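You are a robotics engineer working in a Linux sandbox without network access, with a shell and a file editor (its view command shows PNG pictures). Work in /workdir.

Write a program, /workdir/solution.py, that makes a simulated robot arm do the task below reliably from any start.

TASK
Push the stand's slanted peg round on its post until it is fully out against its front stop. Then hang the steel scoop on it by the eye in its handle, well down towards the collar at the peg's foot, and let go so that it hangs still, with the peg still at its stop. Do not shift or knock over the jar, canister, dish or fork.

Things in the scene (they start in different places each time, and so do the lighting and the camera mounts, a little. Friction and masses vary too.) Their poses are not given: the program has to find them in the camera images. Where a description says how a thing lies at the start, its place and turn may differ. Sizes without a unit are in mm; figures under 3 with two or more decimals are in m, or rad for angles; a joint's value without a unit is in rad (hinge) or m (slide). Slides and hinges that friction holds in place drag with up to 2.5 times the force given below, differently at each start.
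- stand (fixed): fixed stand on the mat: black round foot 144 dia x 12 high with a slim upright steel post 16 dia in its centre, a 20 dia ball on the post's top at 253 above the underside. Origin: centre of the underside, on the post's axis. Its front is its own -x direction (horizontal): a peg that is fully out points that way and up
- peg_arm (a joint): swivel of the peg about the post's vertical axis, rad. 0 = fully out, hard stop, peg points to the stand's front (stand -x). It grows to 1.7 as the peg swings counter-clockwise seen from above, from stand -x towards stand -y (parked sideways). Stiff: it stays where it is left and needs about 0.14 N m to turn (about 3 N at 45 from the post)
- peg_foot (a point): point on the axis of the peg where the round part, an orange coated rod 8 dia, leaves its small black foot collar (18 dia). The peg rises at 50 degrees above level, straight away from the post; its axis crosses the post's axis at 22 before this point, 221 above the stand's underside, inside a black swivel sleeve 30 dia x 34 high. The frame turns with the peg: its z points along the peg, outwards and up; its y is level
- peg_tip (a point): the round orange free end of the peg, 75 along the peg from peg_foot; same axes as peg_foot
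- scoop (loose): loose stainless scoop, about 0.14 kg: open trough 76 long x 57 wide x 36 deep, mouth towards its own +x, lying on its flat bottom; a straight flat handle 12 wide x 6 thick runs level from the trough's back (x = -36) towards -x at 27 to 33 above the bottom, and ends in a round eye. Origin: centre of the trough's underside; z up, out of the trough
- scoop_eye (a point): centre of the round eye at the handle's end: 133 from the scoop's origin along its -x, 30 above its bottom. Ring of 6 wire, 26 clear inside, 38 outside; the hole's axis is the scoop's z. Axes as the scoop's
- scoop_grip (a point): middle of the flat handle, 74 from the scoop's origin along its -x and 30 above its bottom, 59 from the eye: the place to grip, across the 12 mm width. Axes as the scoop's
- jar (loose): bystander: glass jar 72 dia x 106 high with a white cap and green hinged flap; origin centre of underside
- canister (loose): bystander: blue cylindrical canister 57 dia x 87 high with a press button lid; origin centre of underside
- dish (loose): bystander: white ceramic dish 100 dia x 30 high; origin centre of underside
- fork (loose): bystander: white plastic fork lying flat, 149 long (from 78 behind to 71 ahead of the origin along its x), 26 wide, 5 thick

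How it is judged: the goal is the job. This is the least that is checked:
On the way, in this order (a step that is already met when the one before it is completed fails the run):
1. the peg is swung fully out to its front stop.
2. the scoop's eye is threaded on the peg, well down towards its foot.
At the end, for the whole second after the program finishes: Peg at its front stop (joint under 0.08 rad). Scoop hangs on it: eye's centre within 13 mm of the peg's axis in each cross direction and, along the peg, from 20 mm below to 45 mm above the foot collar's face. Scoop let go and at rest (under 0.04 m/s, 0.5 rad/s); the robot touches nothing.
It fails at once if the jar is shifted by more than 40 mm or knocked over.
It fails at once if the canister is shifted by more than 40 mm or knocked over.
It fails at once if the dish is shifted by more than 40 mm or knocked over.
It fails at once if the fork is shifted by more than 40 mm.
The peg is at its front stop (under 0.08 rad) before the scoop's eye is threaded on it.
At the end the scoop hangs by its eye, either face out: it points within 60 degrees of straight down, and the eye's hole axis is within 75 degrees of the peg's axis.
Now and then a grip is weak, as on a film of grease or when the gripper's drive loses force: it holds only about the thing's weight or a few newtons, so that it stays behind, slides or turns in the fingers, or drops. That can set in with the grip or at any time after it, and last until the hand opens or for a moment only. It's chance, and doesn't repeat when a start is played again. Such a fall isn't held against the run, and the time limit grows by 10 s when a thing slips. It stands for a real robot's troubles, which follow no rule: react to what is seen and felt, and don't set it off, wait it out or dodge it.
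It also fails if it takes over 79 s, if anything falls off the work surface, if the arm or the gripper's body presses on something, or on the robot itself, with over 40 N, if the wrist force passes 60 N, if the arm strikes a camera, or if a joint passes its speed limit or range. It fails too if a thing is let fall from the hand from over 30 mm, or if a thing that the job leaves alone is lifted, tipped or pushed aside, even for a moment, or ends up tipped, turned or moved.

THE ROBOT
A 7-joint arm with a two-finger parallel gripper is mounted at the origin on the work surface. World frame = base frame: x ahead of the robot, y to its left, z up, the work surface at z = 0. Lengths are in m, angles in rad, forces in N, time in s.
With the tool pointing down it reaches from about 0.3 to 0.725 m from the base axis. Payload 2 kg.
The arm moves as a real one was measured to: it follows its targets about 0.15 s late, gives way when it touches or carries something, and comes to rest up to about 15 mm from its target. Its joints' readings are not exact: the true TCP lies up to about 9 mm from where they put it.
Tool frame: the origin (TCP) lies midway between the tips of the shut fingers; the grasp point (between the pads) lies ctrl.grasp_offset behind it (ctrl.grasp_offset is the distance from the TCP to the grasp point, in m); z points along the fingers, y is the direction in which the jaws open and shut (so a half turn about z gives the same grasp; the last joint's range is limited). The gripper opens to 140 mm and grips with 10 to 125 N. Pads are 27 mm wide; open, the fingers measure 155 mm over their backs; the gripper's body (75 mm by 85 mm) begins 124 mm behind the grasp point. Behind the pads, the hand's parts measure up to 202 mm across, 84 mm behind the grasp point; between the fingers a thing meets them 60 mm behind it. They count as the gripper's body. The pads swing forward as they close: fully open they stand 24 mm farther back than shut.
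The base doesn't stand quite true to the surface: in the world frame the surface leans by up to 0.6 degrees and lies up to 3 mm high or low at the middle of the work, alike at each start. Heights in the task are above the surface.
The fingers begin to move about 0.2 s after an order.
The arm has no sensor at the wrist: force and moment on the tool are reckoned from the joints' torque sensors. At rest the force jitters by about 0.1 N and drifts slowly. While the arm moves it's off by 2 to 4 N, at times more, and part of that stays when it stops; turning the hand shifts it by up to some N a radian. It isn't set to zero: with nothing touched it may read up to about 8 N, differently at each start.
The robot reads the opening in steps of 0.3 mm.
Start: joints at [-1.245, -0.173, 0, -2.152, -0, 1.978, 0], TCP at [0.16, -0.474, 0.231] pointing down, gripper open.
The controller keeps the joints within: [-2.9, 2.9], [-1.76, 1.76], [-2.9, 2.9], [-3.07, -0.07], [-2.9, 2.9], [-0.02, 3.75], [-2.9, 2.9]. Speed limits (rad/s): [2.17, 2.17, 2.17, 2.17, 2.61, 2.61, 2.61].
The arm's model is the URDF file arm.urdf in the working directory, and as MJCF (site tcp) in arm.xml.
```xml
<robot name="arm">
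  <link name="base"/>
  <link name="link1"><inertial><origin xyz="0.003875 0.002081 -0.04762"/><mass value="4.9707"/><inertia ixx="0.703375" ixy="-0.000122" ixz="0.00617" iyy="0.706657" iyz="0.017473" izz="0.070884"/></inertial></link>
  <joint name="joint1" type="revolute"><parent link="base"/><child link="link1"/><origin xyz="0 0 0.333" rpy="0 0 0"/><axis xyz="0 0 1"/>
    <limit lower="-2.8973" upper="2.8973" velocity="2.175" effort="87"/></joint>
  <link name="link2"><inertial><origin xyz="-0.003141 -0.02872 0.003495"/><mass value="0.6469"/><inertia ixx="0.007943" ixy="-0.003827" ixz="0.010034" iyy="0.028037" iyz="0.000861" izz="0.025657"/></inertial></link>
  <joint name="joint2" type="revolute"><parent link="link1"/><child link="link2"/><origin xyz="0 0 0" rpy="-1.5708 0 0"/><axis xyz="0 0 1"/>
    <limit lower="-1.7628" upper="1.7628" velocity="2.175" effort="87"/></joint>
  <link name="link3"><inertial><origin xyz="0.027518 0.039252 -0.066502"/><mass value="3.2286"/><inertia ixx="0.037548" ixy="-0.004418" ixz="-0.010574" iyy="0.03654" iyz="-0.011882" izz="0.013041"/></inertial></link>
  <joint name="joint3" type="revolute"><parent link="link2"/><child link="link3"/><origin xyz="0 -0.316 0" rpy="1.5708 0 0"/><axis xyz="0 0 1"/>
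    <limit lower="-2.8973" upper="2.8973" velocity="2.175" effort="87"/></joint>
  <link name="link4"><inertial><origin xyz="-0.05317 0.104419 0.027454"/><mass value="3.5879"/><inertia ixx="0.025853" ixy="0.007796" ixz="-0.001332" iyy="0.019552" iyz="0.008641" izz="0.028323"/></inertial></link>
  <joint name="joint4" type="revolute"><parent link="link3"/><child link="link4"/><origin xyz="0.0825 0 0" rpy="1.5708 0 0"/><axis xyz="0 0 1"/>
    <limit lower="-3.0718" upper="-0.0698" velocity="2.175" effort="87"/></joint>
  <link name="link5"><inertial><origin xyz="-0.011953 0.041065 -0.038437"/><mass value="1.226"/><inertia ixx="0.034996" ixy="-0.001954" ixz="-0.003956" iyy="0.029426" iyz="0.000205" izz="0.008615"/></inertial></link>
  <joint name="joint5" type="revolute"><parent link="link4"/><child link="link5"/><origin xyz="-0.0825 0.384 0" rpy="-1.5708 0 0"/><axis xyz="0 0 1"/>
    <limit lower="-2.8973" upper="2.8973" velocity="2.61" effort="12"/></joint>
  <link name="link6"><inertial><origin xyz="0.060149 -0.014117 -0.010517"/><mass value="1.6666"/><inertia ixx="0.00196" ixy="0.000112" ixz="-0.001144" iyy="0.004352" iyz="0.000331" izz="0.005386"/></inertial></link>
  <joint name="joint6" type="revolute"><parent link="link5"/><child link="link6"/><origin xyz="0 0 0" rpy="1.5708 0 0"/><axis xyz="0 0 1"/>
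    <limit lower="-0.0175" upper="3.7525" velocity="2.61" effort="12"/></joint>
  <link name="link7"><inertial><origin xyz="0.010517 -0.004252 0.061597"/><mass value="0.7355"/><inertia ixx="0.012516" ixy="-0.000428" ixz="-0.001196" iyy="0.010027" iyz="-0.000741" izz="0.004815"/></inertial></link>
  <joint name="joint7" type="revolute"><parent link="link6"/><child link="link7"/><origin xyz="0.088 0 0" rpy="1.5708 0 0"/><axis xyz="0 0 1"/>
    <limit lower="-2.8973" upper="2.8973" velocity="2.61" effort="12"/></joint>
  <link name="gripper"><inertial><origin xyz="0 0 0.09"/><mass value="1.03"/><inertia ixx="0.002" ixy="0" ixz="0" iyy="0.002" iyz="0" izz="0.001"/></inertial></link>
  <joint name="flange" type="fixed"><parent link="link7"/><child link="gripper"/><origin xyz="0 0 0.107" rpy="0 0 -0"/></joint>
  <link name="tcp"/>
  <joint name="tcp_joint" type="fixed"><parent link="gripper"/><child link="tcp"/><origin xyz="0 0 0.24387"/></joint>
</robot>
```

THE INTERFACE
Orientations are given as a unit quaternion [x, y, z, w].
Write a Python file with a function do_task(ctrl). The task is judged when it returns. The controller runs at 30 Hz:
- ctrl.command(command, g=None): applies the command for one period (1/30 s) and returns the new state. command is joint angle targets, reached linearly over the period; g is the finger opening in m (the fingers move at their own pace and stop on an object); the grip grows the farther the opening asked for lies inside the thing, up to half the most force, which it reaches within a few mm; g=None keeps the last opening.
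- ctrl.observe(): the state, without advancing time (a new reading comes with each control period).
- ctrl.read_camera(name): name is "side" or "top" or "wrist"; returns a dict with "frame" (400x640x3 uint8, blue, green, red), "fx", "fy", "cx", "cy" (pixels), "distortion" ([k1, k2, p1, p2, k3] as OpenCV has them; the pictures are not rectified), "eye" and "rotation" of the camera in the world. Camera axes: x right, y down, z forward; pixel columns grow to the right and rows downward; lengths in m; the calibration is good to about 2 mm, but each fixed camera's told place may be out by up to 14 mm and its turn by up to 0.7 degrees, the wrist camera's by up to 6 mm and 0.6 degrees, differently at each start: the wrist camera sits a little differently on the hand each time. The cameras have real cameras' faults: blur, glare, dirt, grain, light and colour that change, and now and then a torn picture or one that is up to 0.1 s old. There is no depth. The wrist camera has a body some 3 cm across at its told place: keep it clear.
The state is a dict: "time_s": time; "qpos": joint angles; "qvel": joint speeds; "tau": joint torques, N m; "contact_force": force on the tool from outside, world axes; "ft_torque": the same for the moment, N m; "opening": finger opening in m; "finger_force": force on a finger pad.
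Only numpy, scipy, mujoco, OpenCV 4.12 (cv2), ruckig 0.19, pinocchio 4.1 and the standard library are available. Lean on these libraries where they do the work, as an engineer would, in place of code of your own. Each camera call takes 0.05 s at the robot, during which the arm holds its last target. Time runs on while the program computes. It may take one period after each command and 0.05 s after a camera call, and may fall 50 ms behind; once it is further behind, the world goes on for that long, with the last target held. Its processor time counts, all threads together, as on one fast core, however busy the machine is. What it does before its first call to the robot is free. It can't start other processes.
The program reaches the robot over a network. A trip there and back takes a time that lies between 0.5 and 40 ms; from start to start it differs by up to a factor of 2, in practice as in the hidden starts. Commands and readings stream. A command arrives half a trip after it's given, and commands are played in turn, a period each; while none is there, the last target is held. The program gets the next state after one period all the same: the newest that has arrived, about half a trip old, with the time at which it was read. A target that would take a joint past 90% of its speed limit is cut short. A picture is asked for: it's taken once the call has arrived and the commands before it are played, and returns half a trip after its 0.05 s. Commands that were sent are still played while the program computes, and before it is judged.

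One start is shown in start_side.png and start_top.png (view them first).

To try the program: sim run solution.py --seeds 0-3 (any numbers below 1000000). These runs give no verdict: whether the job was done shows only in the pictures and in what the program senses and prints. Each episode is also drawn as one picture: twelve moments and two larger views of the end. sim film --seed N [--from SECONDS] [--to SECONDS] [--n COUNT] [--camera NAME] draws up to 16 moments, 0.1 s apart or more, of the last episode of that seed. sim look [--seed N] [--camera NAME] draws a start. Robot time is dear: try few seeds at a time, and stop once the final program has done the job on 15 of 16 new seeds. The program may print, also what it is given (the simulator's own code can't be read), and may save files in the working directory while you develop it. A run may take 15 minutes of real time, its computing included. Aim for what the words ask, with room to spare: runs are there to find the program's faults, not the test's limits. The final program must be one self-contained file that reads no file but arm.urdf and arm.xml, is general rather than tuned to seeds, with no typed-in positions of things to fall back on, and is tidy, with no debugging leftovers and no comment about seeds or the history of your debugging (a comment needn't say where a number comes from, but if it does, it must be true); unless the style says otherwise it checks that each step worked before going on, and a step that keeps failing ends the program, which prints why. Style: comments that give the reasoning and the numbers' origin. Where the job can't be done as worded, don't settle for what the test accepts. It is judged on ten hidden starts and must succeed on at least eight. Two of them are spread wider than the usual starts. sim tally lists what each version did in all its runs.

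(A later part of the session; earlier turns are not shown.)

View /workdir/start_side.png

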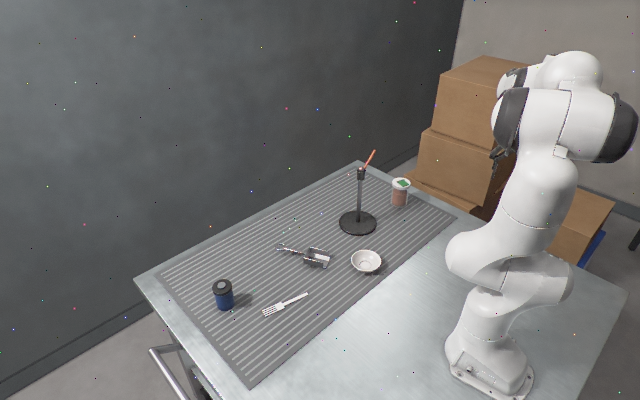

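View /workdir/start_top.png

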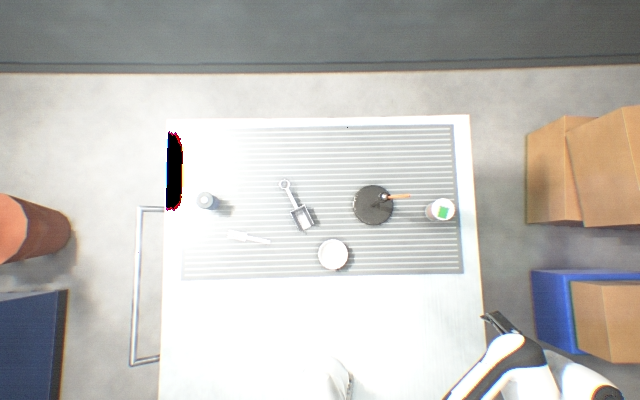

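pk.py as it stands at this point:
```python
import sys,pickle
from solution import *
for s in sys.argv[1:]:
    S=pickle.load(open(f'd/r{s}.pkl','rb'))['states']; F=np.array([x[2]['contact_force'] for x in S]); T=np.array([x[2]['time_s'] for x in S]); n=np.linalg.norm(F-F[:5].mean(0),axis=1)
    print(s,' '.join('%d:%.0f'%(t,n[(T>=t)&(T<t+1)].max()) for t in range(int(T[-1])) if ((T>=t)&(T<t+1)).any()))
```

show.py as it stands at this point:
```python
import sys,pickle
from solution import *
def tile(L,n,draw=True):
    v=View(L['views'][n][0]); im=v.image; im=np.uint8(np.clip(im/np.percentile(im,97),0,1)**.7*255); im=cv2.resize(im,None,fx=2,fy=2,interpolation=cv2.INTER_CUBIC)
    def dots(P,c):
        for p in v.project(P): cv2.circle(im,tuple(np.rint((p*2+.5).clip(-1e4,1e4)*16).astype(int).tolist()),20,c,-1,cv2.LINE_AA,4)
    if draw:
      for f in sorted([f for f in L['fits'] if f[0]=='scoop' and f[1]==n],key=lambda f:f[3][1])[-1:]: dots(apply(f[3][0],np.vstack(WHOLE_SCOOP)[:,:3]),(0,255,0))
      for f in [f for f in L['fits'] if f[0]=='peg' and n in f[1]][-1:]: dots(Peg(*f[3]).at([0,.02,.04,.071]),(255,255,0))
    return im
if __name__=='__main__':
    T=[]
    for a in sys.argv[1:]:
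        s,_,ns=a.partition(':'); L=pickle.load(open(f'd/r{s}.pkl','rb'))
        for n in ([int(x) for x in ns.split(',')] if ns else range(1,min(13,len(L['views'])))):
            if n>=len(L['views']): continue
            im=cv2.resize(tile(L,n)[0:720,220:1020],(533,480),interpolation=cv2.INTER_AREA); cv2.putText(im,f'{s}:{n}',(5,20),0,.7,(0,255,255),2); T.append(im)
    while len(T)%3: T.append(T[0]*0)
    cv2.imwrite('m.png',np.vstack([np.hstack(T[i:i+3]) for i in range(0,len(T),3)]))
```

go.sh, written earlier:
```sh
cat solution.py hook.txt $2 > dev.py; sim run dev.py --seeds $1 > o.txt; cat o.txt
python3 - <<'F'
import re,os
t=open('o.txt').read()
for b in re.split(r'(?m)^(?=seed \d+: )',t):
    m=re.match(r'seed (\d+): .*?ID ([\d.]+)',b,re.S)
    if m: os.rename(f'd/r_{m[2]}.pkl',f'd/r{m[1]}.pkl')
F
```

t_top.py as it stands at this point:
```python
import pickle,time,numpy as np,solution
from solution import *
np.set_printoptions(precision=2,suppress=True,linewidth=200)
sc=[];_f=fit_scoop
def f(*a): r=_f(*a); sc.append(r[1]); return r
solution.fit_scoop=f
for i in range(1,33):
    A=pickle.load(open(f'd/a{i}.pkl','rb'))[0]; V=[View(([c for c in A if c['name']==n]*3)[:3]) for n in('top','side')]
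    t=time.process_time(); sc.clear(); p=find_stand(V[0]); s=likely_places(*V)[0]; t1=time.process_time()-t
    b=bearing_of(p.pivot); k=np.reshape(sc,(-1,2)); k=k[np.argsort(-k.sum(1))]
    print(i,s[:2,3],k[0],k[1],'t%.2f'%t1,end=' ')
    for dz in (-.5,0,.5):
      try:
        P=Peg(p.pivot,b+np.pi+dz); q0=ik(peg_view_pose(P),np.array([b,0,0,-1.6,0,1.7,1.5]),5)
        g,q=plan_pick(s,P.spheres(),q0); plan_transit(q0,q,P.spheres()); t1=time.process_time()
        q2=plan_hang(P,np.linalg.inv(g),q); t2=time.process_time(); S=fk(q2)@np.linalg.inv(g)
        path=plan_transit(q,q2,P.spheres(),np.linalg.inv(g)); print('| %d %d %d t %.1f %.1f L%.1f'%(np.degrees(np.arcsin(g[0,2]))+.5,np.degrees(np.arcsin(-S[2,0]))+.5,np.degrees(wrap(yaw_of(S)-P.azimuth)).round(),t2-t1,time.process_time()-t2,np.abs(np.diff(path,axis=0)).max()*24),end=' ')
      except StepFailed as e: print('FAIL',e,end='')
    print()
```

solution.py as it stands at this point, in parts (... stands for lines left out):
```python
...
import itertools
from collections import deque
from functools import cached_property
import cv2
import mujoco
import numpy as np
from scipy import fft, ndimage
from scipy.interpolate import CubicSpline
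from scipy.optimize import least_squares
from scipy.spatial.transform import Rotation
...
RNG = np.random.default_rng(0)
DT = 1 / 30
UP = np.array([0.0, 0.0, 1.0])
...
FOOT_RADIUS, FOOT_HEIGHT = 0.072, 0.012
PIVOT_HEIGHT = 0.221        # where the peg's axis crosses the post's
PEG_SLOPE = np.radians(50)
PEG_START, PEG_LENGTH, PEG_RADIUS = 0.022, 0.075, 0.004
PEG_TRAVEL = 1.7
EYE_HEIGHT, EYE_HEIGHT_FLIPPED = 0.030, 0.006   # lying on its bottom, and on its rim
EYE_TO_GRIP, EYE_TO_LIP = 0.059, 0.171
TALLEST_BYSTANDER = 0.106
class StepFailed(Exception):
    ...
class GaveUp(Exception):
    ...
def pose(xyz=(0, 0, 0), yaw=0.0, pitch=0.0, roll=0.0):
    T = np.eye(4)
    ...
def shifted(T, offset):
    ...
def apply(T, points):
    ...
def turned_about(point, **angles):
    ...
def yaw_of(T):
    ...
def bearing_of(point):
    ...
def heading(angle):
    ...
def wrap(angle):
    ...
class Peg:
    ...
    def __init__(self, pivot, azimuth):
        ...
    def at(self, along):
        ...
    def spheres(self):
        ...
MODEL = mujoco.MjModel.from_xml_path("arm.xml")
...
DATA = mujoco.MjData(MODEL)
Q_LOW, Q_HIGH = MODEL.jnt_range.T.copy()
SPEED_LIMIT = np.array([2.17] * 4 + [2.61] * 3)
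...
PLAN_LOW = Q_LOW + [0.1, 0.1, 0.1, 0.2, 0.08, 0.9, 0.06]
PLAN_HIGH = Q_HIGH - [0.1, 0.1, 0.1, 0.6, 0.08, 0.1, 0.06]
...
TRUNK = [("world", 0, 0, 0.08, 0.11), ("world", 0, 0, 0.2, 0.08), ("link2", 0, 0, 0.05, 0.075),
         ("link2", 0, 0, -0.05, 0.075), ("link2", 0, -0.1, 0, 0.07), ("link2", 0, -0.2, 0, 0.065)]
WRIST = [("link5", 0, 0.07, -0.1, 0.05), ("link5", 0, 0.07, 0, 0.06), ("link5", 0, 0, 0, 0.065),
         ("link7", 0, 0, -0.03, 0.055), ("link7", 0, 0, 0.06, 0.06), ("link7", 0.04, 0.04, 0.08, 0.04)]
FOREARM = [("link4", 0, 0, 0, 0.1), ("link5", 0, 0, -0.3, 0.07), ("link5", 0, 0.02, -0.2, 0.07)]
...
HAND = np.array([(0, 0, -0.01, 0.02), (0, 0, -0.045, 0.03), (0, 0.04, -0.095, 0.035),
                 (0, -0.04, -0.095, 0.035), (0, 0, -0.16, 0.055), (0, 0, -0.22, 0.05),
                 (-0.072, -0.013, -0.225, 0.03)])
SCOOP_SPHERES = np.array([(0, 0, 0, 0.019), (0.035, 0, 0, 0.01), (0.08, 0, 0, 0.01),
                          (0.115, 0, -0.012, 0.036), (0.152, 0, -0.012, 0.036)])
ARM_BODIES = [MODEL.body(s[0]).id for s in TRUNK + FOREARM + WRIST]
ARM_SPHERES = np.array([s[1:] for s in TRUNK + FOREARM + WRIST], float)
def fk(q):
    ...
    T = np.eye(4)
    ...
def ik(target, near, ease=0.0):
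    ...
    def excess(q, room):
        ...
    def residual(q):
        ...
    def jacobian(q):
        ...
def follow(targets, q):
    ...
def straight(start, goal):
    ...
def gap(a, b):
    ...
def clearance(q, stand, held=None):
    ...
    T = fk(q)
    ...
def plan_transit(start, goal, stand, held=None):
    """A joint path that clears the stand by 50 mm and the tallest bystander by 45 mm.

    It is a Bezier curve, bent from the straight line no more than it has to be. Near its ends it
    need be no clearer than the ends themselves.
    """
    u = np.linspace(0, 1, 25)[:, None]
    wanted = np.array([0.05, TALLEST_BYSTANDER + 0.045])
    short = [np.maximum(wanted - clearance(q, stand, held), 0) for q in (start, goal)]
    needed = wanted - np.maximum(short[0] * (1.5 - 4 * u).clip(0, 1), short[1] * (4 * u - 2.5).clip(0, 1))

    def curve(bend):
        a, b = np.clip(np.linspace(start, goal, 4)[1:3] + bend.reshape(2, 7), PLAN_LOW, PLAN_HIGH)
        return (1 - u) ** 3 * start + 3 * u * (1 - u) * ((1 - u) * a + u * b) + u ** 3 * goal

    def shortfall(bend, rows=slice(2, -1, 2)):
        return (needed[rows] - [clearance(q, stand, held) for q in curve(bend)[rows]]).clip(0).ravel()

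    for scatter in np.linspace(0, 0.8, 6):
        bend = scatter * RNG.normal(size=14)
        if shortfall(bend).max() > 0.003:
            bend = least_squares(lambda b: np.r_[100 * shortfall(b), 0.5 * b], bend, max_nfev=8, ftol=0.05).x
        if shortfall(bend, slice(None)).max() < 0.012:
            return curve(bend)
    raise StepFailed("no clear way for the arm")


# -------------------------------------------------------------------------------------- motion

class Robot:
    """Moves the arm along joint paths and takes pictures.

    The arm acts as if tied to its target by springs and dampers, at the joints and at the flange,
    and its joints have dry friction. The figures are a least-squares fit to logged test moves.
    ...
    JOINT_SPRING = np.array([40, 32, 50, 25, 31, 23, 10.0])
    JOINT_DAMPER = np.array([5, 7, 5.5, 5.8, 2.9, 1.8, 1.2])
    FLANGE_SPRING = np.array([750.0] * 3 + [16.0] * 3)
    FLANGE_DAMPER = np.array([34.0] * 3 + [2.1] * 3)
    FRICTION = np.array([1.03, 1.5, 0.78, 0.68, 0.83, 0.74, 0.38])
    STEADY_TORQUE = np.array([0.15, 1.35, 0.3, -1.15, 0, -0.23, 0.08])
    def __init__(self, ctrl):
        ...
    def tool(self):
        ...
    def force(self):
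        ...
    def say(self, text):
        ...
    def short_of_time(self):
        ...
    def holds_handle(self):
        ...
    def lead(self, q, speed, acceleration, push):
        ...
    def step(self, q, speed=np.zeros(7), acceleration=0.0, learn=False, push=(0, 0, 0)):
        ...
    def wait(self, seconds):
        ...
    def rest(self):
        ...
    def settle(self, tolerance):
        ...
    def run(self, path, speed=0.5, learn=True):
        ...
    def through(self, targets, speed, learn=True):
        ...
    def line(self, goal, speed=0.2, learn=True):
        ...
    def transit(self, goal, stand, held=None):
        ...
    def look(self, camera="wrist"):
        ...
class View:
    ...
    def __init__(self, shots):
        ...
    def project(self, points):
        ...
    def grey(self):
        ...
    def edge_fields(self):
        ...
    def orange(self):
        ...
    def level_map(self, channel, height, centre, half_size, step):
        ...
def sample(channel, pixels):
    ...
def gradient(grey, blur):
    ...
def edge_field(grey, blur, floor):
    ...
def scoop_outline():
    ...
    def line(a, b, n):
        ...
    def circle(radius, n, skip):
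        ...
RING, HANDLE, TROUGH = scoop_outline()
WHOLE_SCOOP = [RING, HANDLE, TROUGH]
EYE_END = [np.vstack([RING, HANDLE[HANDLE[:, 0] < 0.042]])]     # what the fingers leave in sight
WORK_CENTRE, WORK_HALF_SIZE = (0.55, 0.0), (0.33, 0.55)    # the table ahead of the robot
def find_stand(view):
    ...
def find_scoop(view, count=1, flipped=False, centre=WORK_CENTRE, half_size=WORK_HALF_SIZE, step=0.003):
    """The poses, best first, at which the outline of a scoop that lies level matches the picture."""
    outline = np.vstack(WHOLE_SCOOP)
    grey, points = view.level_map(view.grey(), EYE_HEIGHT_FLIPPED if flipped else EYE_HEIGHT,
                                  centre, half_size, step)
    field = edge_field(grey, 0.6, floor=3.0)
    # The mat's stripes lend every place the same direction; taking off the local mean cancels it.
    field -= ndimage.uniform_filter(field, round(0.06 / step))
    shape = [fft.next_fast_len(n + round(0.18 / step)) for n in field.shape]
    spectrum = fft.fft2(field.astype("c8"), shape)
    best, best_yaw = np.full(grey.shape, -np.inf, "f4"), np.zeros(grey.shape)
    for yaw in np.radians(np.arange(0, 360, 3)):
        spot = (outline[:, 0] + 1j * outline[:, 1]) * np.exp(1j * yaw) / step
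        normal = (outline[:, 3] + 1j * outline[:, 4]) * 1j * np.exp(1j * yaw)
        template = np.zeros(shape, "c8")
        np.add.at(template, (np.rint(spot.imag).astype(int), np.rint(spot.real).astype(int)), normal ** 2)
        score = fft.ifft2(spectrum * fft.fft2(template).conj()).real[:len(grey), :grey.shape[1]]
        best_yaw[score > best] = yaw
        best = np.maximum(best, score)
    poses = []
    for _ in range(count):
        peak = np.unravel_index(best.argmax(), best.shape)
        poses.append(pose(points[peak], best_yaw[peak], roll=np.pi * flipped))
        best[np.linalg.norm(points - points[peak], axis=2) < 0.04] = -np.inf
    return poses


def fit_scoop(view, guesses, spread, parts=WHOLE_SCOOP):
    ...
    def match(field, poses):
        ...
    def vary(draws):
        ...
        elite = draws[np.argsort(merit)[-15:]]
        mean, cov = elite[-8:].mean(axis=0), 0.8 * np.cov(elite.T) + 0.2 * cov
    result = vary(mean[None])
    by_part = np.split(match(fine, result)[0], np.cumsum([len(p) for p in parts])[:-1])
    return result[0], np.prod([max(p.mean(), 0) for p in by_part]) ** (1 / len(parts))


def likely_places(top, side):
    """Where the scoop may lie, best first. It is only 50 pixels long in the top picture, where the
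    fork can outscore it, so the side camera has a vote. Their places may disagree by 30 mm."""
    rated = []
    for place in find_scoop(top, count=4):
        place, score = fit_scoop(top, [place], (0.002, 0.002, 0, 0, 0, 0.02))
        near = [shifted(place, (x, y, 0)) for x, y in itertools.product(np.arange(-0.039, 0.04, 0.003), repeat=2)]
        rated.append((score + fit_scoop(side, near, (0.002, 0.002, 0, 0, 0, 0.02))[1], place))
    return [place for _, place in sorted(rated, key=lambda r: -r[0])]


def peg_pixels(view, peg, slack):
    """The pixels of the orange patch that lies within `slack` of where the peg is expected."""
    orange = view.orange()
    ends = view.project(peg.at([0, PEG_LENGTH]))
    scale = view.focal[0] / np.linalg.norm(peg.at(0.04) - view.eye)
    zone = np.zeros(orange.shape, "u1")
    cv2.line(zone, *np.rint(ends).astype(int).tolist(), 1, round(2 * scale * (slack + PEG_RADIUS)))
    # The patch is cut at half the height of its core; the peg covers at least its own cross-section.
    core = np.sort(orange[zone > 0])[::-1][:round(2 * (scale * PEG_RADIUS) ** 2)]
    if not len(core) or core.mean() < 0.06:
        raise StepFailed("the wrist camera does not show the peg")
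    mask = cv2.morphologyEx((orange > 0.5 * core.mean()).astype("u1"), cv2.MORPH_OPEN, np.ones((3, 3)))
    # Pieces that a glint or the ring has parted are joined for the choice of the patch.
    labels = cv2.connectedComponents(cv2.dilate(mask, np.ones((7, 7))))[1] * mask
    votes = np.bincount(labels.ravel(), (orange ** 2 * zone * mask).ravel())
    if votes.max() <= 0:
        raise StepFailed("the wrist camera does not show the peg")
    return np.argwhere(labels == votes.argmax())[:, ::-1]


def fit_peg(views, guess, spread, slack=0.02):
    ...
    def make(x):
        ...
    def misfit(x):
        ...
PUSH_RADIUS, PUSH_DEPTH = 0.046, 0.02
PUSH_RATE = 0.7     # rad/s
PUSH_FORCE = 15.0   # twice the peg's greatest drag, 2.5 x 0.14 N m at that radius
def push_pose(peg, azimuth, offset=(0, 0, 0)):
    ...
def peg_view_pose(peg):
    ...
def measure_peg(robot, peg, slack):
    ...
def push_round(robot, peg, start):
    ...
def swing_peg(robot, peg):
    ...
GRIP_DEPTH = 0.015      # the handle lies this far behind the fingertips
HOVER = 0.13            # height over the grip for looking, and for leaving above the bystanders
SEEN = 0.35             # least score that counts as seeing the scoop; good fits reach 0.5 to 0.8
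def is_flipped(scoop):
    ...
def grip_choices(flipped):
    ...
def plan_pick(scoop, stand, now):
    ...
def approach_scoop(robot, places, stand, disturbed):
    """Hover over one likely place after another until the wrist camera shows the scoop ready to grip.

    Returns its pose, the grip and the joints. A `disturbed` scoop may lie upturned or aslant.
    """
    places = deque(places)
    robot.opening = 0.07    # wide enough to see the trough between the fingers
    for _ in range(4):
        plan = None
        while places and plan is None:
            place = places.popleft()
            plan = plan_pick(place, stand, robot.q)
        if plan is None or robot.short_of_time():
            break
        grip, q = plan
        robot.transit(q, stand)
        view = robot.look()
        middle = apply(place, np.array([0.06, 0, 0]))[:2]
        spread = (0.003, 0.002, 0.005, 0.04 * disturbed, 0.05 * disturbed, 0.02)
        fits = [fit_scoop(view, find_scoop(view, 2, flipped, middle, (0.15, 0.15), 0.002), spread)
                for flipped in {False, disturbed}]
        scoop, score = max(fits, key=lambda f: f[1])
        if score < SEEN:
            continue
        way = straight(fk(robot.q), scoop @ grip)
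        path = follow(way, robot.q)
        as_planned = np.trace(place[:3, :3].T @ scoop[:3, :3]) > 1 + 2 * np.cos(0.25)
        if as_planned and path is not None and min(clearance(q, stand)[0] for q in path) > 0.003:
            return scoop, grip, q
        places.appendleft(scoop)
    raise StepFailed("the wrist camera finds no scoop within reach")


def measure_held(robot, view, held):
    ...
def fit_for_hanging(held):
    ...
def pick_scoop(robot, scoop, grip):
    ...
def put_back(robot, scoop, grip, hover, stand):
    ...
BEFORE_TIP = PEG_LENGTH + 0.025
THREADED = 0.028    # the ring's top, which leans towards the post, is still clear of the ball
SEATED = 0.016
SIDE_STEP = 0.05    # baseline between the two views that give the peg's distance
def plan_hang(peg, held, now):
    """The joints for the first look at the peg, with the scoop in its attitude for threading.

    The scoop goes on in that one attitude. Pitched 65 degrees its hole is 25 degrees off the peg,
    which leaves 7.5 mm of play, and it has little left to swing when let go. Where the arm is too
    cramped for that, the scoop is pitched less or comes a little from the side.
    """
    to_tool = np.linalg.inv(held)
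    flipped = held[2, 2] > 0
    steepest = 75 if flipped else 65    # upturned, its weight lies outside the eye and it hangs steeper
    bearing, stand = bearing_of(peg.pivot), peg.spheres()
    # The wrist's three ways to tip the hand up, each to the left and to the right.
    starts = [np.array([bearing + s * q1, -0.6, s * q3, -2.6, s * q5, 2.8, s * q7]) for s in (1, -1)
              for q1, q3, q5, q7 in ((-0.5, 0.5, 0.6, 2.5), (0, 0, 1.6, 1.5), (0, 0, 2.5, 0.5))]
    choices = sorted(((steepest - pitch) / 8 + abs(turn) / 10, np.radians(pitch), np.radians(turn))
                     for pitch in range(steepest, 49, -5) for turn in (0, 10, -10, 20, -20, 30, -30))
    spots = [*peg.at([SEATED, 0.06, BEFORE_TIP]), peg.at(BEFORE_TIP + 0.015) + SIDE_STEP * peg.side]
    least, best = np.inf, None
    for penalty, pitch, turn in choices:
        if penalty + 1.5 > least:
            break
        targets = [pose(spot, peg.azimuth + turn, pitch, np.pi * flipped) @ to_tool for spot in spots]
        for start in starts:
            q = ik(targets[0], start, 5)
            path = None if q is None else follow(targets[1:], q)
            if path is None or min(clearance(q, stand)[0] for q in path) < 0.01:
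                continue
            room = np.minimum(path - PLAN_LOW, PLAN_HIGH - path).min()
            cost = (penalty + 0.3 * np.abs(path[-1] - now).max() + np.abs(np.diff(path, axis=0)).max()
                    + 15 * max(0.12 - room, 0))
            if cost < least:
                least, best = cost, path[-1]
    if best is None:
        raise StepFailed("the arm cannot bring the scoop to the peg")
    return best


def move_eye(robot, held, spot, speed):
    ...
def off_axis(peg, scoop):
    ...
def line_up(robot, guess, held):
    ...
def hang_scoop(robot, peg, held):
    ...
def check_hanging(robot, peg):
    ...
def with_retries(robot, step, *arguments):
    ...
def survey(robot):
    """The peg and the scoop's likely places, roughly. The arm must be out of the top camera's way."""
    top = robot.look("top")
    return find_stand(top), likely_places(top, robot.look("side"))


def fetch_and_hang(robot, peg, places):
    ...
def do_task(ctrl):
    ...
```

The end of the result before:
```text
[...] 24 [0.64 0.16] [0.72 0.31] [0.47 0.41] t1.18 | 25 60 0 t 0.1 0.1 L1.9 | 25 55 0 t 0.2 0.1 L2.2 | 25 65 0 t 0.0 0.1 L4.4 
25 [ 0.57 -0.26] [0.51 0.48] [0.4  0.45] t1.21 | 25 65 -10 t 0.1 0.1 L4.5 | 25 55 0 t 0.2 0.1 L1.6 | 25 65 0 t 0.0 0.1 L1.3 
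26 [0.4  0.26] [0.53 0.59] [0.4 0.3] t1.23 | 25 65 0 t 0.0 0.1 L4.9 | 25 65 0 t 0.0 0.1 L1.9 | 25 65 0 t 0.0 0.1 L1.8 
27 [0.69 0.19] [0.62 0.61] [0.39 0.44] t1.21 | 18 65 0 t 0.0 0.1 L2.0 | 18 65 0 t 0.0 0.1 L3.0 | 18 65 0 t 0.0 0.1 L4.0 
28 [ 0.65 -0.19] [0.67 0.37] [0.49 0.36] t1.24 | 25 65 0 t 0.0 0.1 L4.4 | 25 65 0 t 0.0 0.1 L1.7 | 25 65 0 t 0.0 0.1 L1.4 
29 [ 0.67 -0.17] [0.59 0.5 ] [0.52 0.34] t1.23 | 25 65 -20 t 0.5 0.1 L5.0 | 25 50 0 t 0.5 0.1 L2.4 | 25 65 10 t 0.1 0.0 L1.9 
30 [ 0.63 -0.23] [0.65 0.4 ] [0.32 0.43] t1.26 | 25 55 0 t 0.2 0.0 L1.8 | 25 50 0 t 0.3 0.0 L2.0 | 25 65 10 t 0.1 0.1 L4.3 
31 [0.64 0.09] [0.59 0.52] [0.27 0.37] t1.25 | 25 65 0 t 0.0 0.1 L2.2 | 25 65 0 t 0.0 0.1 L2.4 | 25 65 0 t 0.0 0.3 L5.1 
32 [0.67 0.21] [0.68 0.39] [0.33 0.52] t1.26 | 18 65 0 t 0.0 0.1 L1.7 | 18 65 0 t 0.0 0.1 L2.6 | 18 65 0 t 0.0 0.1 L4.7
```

```bash
cd /workdir; cat > ed.py <<'E'
s=open('solution.py').read()
def rep(a,b):
    global s
    assert a in s,a
    s=s.replace(a,b)
def between(a,b,new):
    global s
    i=s.index(a); j=s.index(b,i) if b else len(s); s=s[:i]+new+s[j:]
def save(): open('solution.py','w').write(s)
E
python3 - <<'E'
from ed import *
between('def likely_places','def peg_pixels','')
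rep('''    top = robot.look("top")
    return find_stand(top), likely_places(top, robot.look("side"))''','''    top = robot.look("top")
    return find_stand(top), find_scoop(top, count=3)''')
rep('''    poses = []
    for _ in range(count):
        peak = np.unravel_index(best.argmax(), best.shape)
''','''    # The fork's head can pass for the ring, but it is bright where the eye has its hole.
    detail = grey - ndimage.uniform_filter(grey, round(0.07 / step))
    contrast = np.sqrt(ndimage.uniform_filter(detail ** 2, round(0.07 / step)).clip(1e-6))
    solid = ndimage.uniform_filter(detail, round(0.015 / step)) / contrast
    best = best / len(outline) - 0.1 * (solid - 0.3).clip(0, 2)
    poses = []
    for _ in range(count):
        peak = np.unravel_index(best.argmax(), best.shape)
        DBG.append(best[peak])
''')
rep('DT = 1','DBG=[]\nDT = 1')
between('    for scatter in np','# -------------------------------------------------------------------------------------- motion','''    least, best = np.inf, None
    for scatter in np.linspace(0, 0.7, 8):
        bend = scatter * RNG.normal(size=14)
        if shortfall(bend).max() > 0.003:
            bend = least_squares(lambda b: np.r_[100 * shortfall(b), 0.5 * b], bend, max_nfev=10, ftol=0.05).x
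        worst = shortfall(bend, slice(None)).max()
        if worst < least:
            least, best = worst, curve(bend)
        if least < 0.012 + 0.02 * scatter:     # each new try asks a little less
            return best
    raise StepFailed("no clear way for the arm")


''')
save()
E
python3 - <<'E'
t=open('t_top.py').read()
t=t.replace("s=likely_places(*V)[0]","DBG.clear(); s=find_scoop(V[0],3)[0]").replace("k=np.reshape(sc,(-1,2)); k=k[np.argsort(-k.sum(1))]","k=np.array(DBG)").replace("k[0],k[1]","k")
open('t_top.py','w').write(t)
E
OMP_NUM_THREADS=1 python3 t_top.py
```

```text
1 [0.71 0.09] [0.49 0.35 0.32] t0.38 | 18 65 0 t 0.0 0.3 L2.2 | 18 65 0 t 0.0 0.1 L2.6 | 18 65 0 t 0.0 0.1 L4.3 
2 [ 0.66 -0.09] [0.53 0.28 0.28] t0.37 | 25 65 0 t 0.0 0.1 L1.5 | 25 65 0 t 0.0 0.1 L2.0 | 25 65 0 t 0.0 0.1 L4.5 
3 [ 0.66 -0.01] [0.68 0.28 0.27] t0.37 | 25 55 0 t 0.2 0.1 L2.0 | 25 50 0 t 0.3 0.1 L3.1 | 25 60 0 t 0.1 0.1 L4.5 
4 [ 0.66 -0.09] [0.49 0.33 0.27] t0.37 | 25 65 0 t 0.0 0.1 L1.7 | 25 65 0 t 0.0 0.1 L1.7 | 25 65 0 t 0.0 0.1 L4.6 
5 [0.7  0.03] [0.45 0.28 0.27] t0.37 | 25 65 0 t 0.0 0.1 L3.0 | 25 65 0 t 0.0 0.6 L2.7 | 25 65 0 t 0.0 0.1 L4.6 
6 [ 0.7  -0.18] [0.48 0.25 0.23] t0.36 | 18 65 -10 t 0.1 0.1 L4.4 | 18 65 0 t 0.0 0.0 L2.6 | 18 65 0 t 0.0 0.0 L1.7 
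7 [0.72 0.13] [0.56 0.32 0.29] t0.37 | 18 65 -20 t 0.3 0.1 L2.3 | 18 65 0 t 0.1 0.2 L2.5 | 18 65 10 t 0.3 0.1 L5.2 
8 [ 0.66 -0.29] [0.58 0.27 0.27] t0.48 | 18 65 -20 t 0.5 0.1 L4.2 | 18 65 0 t 0.2 0.0 L3.9 | 18 65 10 t 0.2 0.0 L1.9 
9 [0.71 0.23] [0.56 0.25 0.25] t0.37 | 10 65 10 t 0.2 0.5 L3.0 | 10 60 0 t 0.1 0.1 L2.4 | 10 65 10 t 0.2 0.1 L1.8 
10 [ 0.66 -0.24] [0.45 0.25 0.25] t0.38 | 18 65 10 t 0.3 0.3 L3.0 | 18 65 0 t 0.0 0.0 L2.6 | 18 65 0 t 0.0 0.0 L1.6 
11 [ 0.66 -0.26] [0.52 0.26 0.26] t0.37 | 18 65 0 t 0.0 0.1 L1.7 | 18 60 0 t 0.1 0.0 L1.6 | 18 65 0 t 0.0 0.1 L4.3 
12 [0.61 0.19] [0.56 0.28 0.26] t0.37 | 25 65 0 t 0.0 0.1 L1.6 | 25 60 0 t 0.1 0.2 L2.1 | 25 65 0 t 0.0 0.1 L4.2 
13 [0.7  0.03] [0.65 0.29 0.26] t0.37 | 25 65 0 t 0.0 0.1 L2.4 | 25 65 0 t 0.0 0.3 L3.5 | 25 65 0 t 0.0 0.1 L5.2 
14 [0.64 0.28] [0.5  0.25 0.25] t0.37 | 18 65 -20 t 0.4 0.2 L4.9 | 18 65 0 t 0.0 0.1 L2.4 | 18 60 0 t 0.1 0.3 L2.7 
15 [ 0.66 -0.16] [0.62 0.3  0.26] t0.37 | 25 60 0 t 0.1 0.0 L1.9 | 25 55 0 t 0.2 0.0 L2.0 | 25 65 0 t 0.0 0.2 L4.6 
16 [0.6  0.33] [0.4  0.26 0.25] t0.39 | 25 65 0 t 0.0 0.1 L5.0 | 25 65 0 t 0.0 0.5 L2.5 | 25 65 0 t 0.0 0.3 L2.4 
17 [0.65 0.  ] [0.47 0.27 0.27] t0.37 | 25 65 -10 t 0.2 0.1 L4.4 | 25 55 0 t 0.2 0.1 L1.8 | 25 65 0 t 0.0 0.1 L1.5 
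18 [0.64 0.17] [0.49 0.32 0.3 ] t0.37 | 25 65 0 t 0.0 0.1 L5.3 | 25 65 0 t 0.0 0.1 L2.7 | 25 65 0 t 0.0 0.4 L4.7 
19 [0.63 0.12] [0.69 0.29 0.26] t0.37 | 25 65 0 t 0.0 0.2 L2.2 | 25 60 0 t 0.1 0.2 L2.8 | 25 65 0 t 0.0 0.5 L5.5 
20 [0.61 0.16] [0.6  0.26 0.25] t0.37 | 25 65 0 t 0.0 0.1 L5.2 | 25 65 0 t 0.0 0.8 L2.9 | 25 65 0 t 0.0 0.9 L2.6 
21 [ 0.69 -0.26] [0.45 0.24 0.24] t0.37 | 10 65 0 t 0.0 0.1 L1.6 | 10 65 0 t 0.0 0.0 L2.0 | 10 65 0 t 0.0 0.1 L4.1 
22 [0.68 0.09] [0.56 0.29 0.28] t0.37 | 25 65 0 t 0.0 0.1 L4.6 | 25 65 0 t 0.0 0.4 L2.7 | 25 65 0 t 0.0 0.1 L2.3 
23 [ 0.64 -0.18] [0.56 0.32 0.31] t0.38 | 25 65 0 t 0.0 0.1 L4.6 | 25 65 0 t 0.0 0.2 L2.6 | 25 65 0 t 0.0 0.1 L1.6 
24 [0.64 0.16] [0.67 0.28 0.26] t0.39 | 25 60 0 t 0.1 0.2 L2.0 | 25 55 0 t 0.2 0.2 L2.3 | 25 65 0 t 0.0 0.2 L4.2 
25 [ 0.57 -0.26] [0.6  0.34 0.29] t0.38 | 25 65 -10 t 0.1 0.2 L4.4 | 25 55 0 t 0.2 0.1 L1.7 | 25 65 0 t 0.0 0.1 L1.3 
26 [ 0.69 -0.23] [0.41 0.24 0.24] t0.38 | 18 65 0 t 0.0 0.0 L1.9 | 18 65 0 t 0.0 0.0 L2.6 | 18 65 0 t 0.0 0.1 L4.3 
27 [0.69 0.19] [0.59 0.3  0.27] t0.38 | 18 65 0 t 0.0 0.2 L1.9 | 18 65 0 t 0.0 0.1 L3.0 | 18 65 0 t 0.0 0.2 L4.0 
28 [ 0.65 -0.19] [0.58 0.27 0.26] t0.37 | 25 65 0 t 0.0 0.1 L4.4 | 25 65 0 t 0.0 0.1 L2.9 | 25 65 0 t 0.0 0.1 L1.4 
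29 [ 0.67 -0.17] [0.61 0.26 0.26] t0.37 | 25 65 -20 t 0.5 0.1 L4.3 | 25 50 0 t 0.5 0.1 L2.4 | 25 65 10 t 0.1 0.0 L1.9 
30 [ 0.63 -0.23] [0.58 0.27 0.26] t0.37 | 25 55 0 t 0.2 0.0 L1.9 | 25 50 0 t 0.3 0.0 L2.1 | 25 65 10 t 0.1 0.1 L4.4 
31 [0.64 0.09] [0.57 0.25 0.24] t0.38 | 25 65 0 t 0.0 0.1 L2.4 | 25 65 0 t 0.0 0.1 L2.3 | 25 65 0 t 0.0 0.3 L4.5 
32 [0.67 0.21] [0.64 0.32 0.3 ] t0.38 | 18 65 0 t 0.0 0.1 L1.9 | 18 65 0 t 0.0 0.2 L2.5 | 18 65 0 t 0.0 0.1 L4.6
```

```bash
cd /workdir; python3 - <<'E'
from ed import *
rep('DBG=[]\n','');rep('        DBG.append(best[peak])\n','')
rep('find_scoop(view, 2, flipped','find_scoop(view, 1, flipped')
rep('sorted(((steepest - pitch) / 8 + abs','sorted((((steepest - pitch) / 8) ** 1.5 + abs')
save()
E
bash go.sh 3,9,16,21,7,11; python3 pk.py 3 9 16 21 7 11; python3 show.py 3:3,7,9 9:3,7,9 16:3,7,9 21:3,7,9 
```

View /workdir/m.png

```text
seed 3: ran (34.67 s, 1.03 s of it while the program computed)
  peaks (forces smoothed over 0.04 s; joint_speed as a share of its limit): {'wrist_N': 21.42, 'joint_speed': 0.62}
  printed:
     10.9 s: peg swung 1.43 rad to its stop
     19.7 s: scoop lifted
     27.9 s: eye threaded
     31.1 s: scoop hangs still, its eye -2 mm from the collar
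     33.3 s: done
    P1:[2 8 5] -0.070 P2:[-1 -5  1] -0.064 s3:0.57 s4:0.63 s4:0.61 s5:0.69 s5:0.67 P5:[1 3 0] 0.017 s6:0.60 s6:0.60 P6:[0 3 1] 0.005 s7:0.58 s7:0.58 s8:0.62 s9:0.62 P9:[0 1 0] 0.011
    ID 467.9961
seed 9: ran (31.98 s, 0.84 s of it while the program computed)
  peaks (forces smoothed over 0.04 s; joint_speed as a share of its limit): {'wrist_N': 21.1, 'joint_speed': 0.65}
  printed:
     11.1 s: peg swung 1.43 rad to its stop
     17.1 s: scoop lifted
     25.0 s: eye threaded
     28.5 s: scoop hangs still, its eye 2 mm from the collar
     30.7 s: done
    P1:[-15  -6   0] -0.016 P2:[ 5 -3  1] -0.116 s3:0.70 s4:0.71 s4:0.71 s5:0.70 s5:0.70 P5:[0 2 1] 0.002 s6:0.72 s6:0.72 P6:[-5 -1  7] 0.001 s7:0.64 s7:0.64 s8:0.56 s9:0.55 P9:[0 0 0] 0.010
    ID 457.0290
seed 16: ran (43.83 s, 1.41 s of it while the program computed)
  peaks (forces smoothed over 0.04 s; joint_speed as a share of its limit): {'wrist_N': 22.05, 'joint_speed': 0.58}
  printed:
     10.7 s: peg swung 0.92 rad to its stop
     16.9 s: scoop lifted
     27.9 s: eye threaded
     31.5 s: scoop hangs still, its eye -1 mm from the collar
     31.5 s: the peg was knocked 0.05 rad off its stop
     40.3 s: peg swung -0.00 rad to its stop
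     42.5 s: done
    P1:[11 -7  1] -0.016 P2:[-5 -2  1] 0.078 s3:0.76 s4:0.73 s4:0.73 s5:0.78 s5:0.78 P5:[ 0 12 -1] 0.002 s6:0.74 s6:0.74 P6:[-5 11  6] 0.013 s7:0.74 s7:0.74 P7:[-5 11  6] 0.017 s8:0.68 s8:0.68 s9:0.66 s10:0.66 P10:[0 3 0] 0.052 P11:[  4 -15  -1] -0.083 P12:[-1  1 -1] 0.131
    ID 446.6361
seed 21: ran (34.16 s, 0.65 s of it while the program computed)
  peaks (forces smoothed over 0.04 s; joint_speed as a share of its limit): {'wrist_N': 20.8, 'joint_speed': 0.66}
  printed:
     10.6 s: peg swung 0.96 rad to its stop
     20.6 s: scoop lifted
     27.4 s: eye threaded
     30.7 s: scoop hangs still, its eye 6 mm from the collar
     32.8 s: done
    P1:[ -4 -19   6] -0.053 P2:[-1 -3  4] -0.053 s3:0.69 s4:0.78 s4:0.78 s5:0.77 s5:0.78 P5:[ 7  4 -5] 0.003 s6:0.68 s6:0.68 P6:[-6  4  5] -0.001 s7:0.70 s7:0.70 P7:[-3  4  3] -0.000 s8:0.59 s8:0.59 s9:0.65 s10:0.65 P10:[ 0  1 -1] 0.026
    ID 473.1750
seed 7: ran (33.22 s, 0.66 s of it while the program computed)
  peaks (forces smoothed over 0.04 s; joint_speed as a share of its limit): {'wrist_N': 22.15, 'joint_speed': 0.65}
  printed:
     10.1 s: peg swung 0.82 rad to its stop
     19.4 s: scoop lifted
     26.3 s: eye threaded
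     29.7 s: scoop hangs still, its eye -4 mm from the collar
     31.9 s: done
    P1:[ 3 -7  2] -0.083 P2:[-3 -1  0] 0.052 s3:0.58 s4:0.66 s4:0.75 s5:0.62 s5:0.62 P5:[4 6 3] 0.024 s6:0.68 s6:0.68 P6:[3 6 3] 0.006 s7:0.65 s7:0.65 s8:0.60 s9:0.61 P9:[1 0 0] 0.008
    ID 432.1813
seed 11: ran (35.52 s, 0.48 s of it while the program computed)
  peaks (forces smoothed over 0.04 s; joint_speed as a share of its limit): {'wrist_N': 21.77, 'joint_speed': 0.65}
  printed:
     10.8 s: peg swung 1.03 rad to its stop
     22.1 s: scoop lifted
     28.8 s: eye threaded
     32.0 s: scoop hangs still, its eye -1 mm from the collar
     34.2 s: done
    P1:[ 26 -12   1] -0.059 P2:[-7 -3  0] 0.042 s3:0.79 s4:0.73 s4:0.71 s5:0.66 s5:0.65 P5:[ 0  8 -1] 0.000 s6:0.69 s6:0.69 P6:[-5  8  4] 0.012 s7:0.71 s7:0.71 P7:[-4  8  3] 0.017 s8:0.73 s8:0.73 s9:0.54 s10:0.54 P10:[0 0 0] 0.003
    ID 444.2083
seed 3 drawn, picture: /workdir/pics/film_46_3.png
seed 7 drawn, picture: /workdir/pics/film_46_7.png
seed 9 drawn, picture: /workdir/pics/film_46_9.png
seed 11 drawn, picture: /workdir/pics/film_46_11.png
seed 16 drawn, picture: /workdir/pics/film_46_16.png
seed 21 drawn, picture: /workdir/pics/film_46_21.png
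6 run
3 0:5 1:6 2:5 3:7 4:5 5:8 6:9 7:16 8:24 9:5 10:5 11:5 12:5 13:6 14:7 15:7 16:6 17:5 18:9 19:7 20:7 21:8 22:6 23:7 24:6 25:6 26:6 27:7 28:7 29:4 30:5 31:2 32:2
9 0:2 1:6 2:6 3:5 4:7 5:8 6:9 7:13 8:21 9:5 10:5 11:4 12:6 13:6 14:6 15:10 16:8 17:7 18:6 19:6 20:9 21:9 22:8 23:8 24:7 25:7 26:8 27:6 28:7 29:5
16 0:3 1:6 2:3 3:4 4:4 5:7 6:8 7:22 8:24 9:3 10:4 11:6 12:6 13:7 14:6 15:8 16:6 17:5 18:6 19:6 20:7 21:6 22:6 23:5 24:6 25:6 26:7 27:6 28:6 29:5 30:6 31:3 32:7 33:4 34:4 35:4 36:13 37:26 38:12 39:4 40:3 41:2
21 0:3 1:5 2:5 3:4 4:5 5:8 6:10 7:20 8:21 9:4 10:5 11:4 12:5 13:4 14:3 15:3 16:4 17:3 18:4 19:8 20:4 21:5 22:4 23:4 24:4 25:4 26:3 27:4 28:5 29:6 30:3 31:4
7 0:4 1:4 2:3 3:5 4:4 5:6 6:15 7:23 8:8 9:3 10:2 11:4 12:6 13:7 14:6 15:5 16:6 17:6 18:7 19:6 20:5 21:6 22:7 23:6 24:7 25:7 26:6 27:5 28:5 29:5 30:4
11 0:4 1:5 2:4 3:4 4:4 5:6 6:10 7:19 8:25 9:4 10:4 11:3 12:4 13:4 14:5 15:5 16:4 17:5 18:6 19:4 20:5 21:5 22:4 23:7 24:7 25:6 26:6 27:7 28:8 29:6 30:6 31:7 32:3 33:3
```

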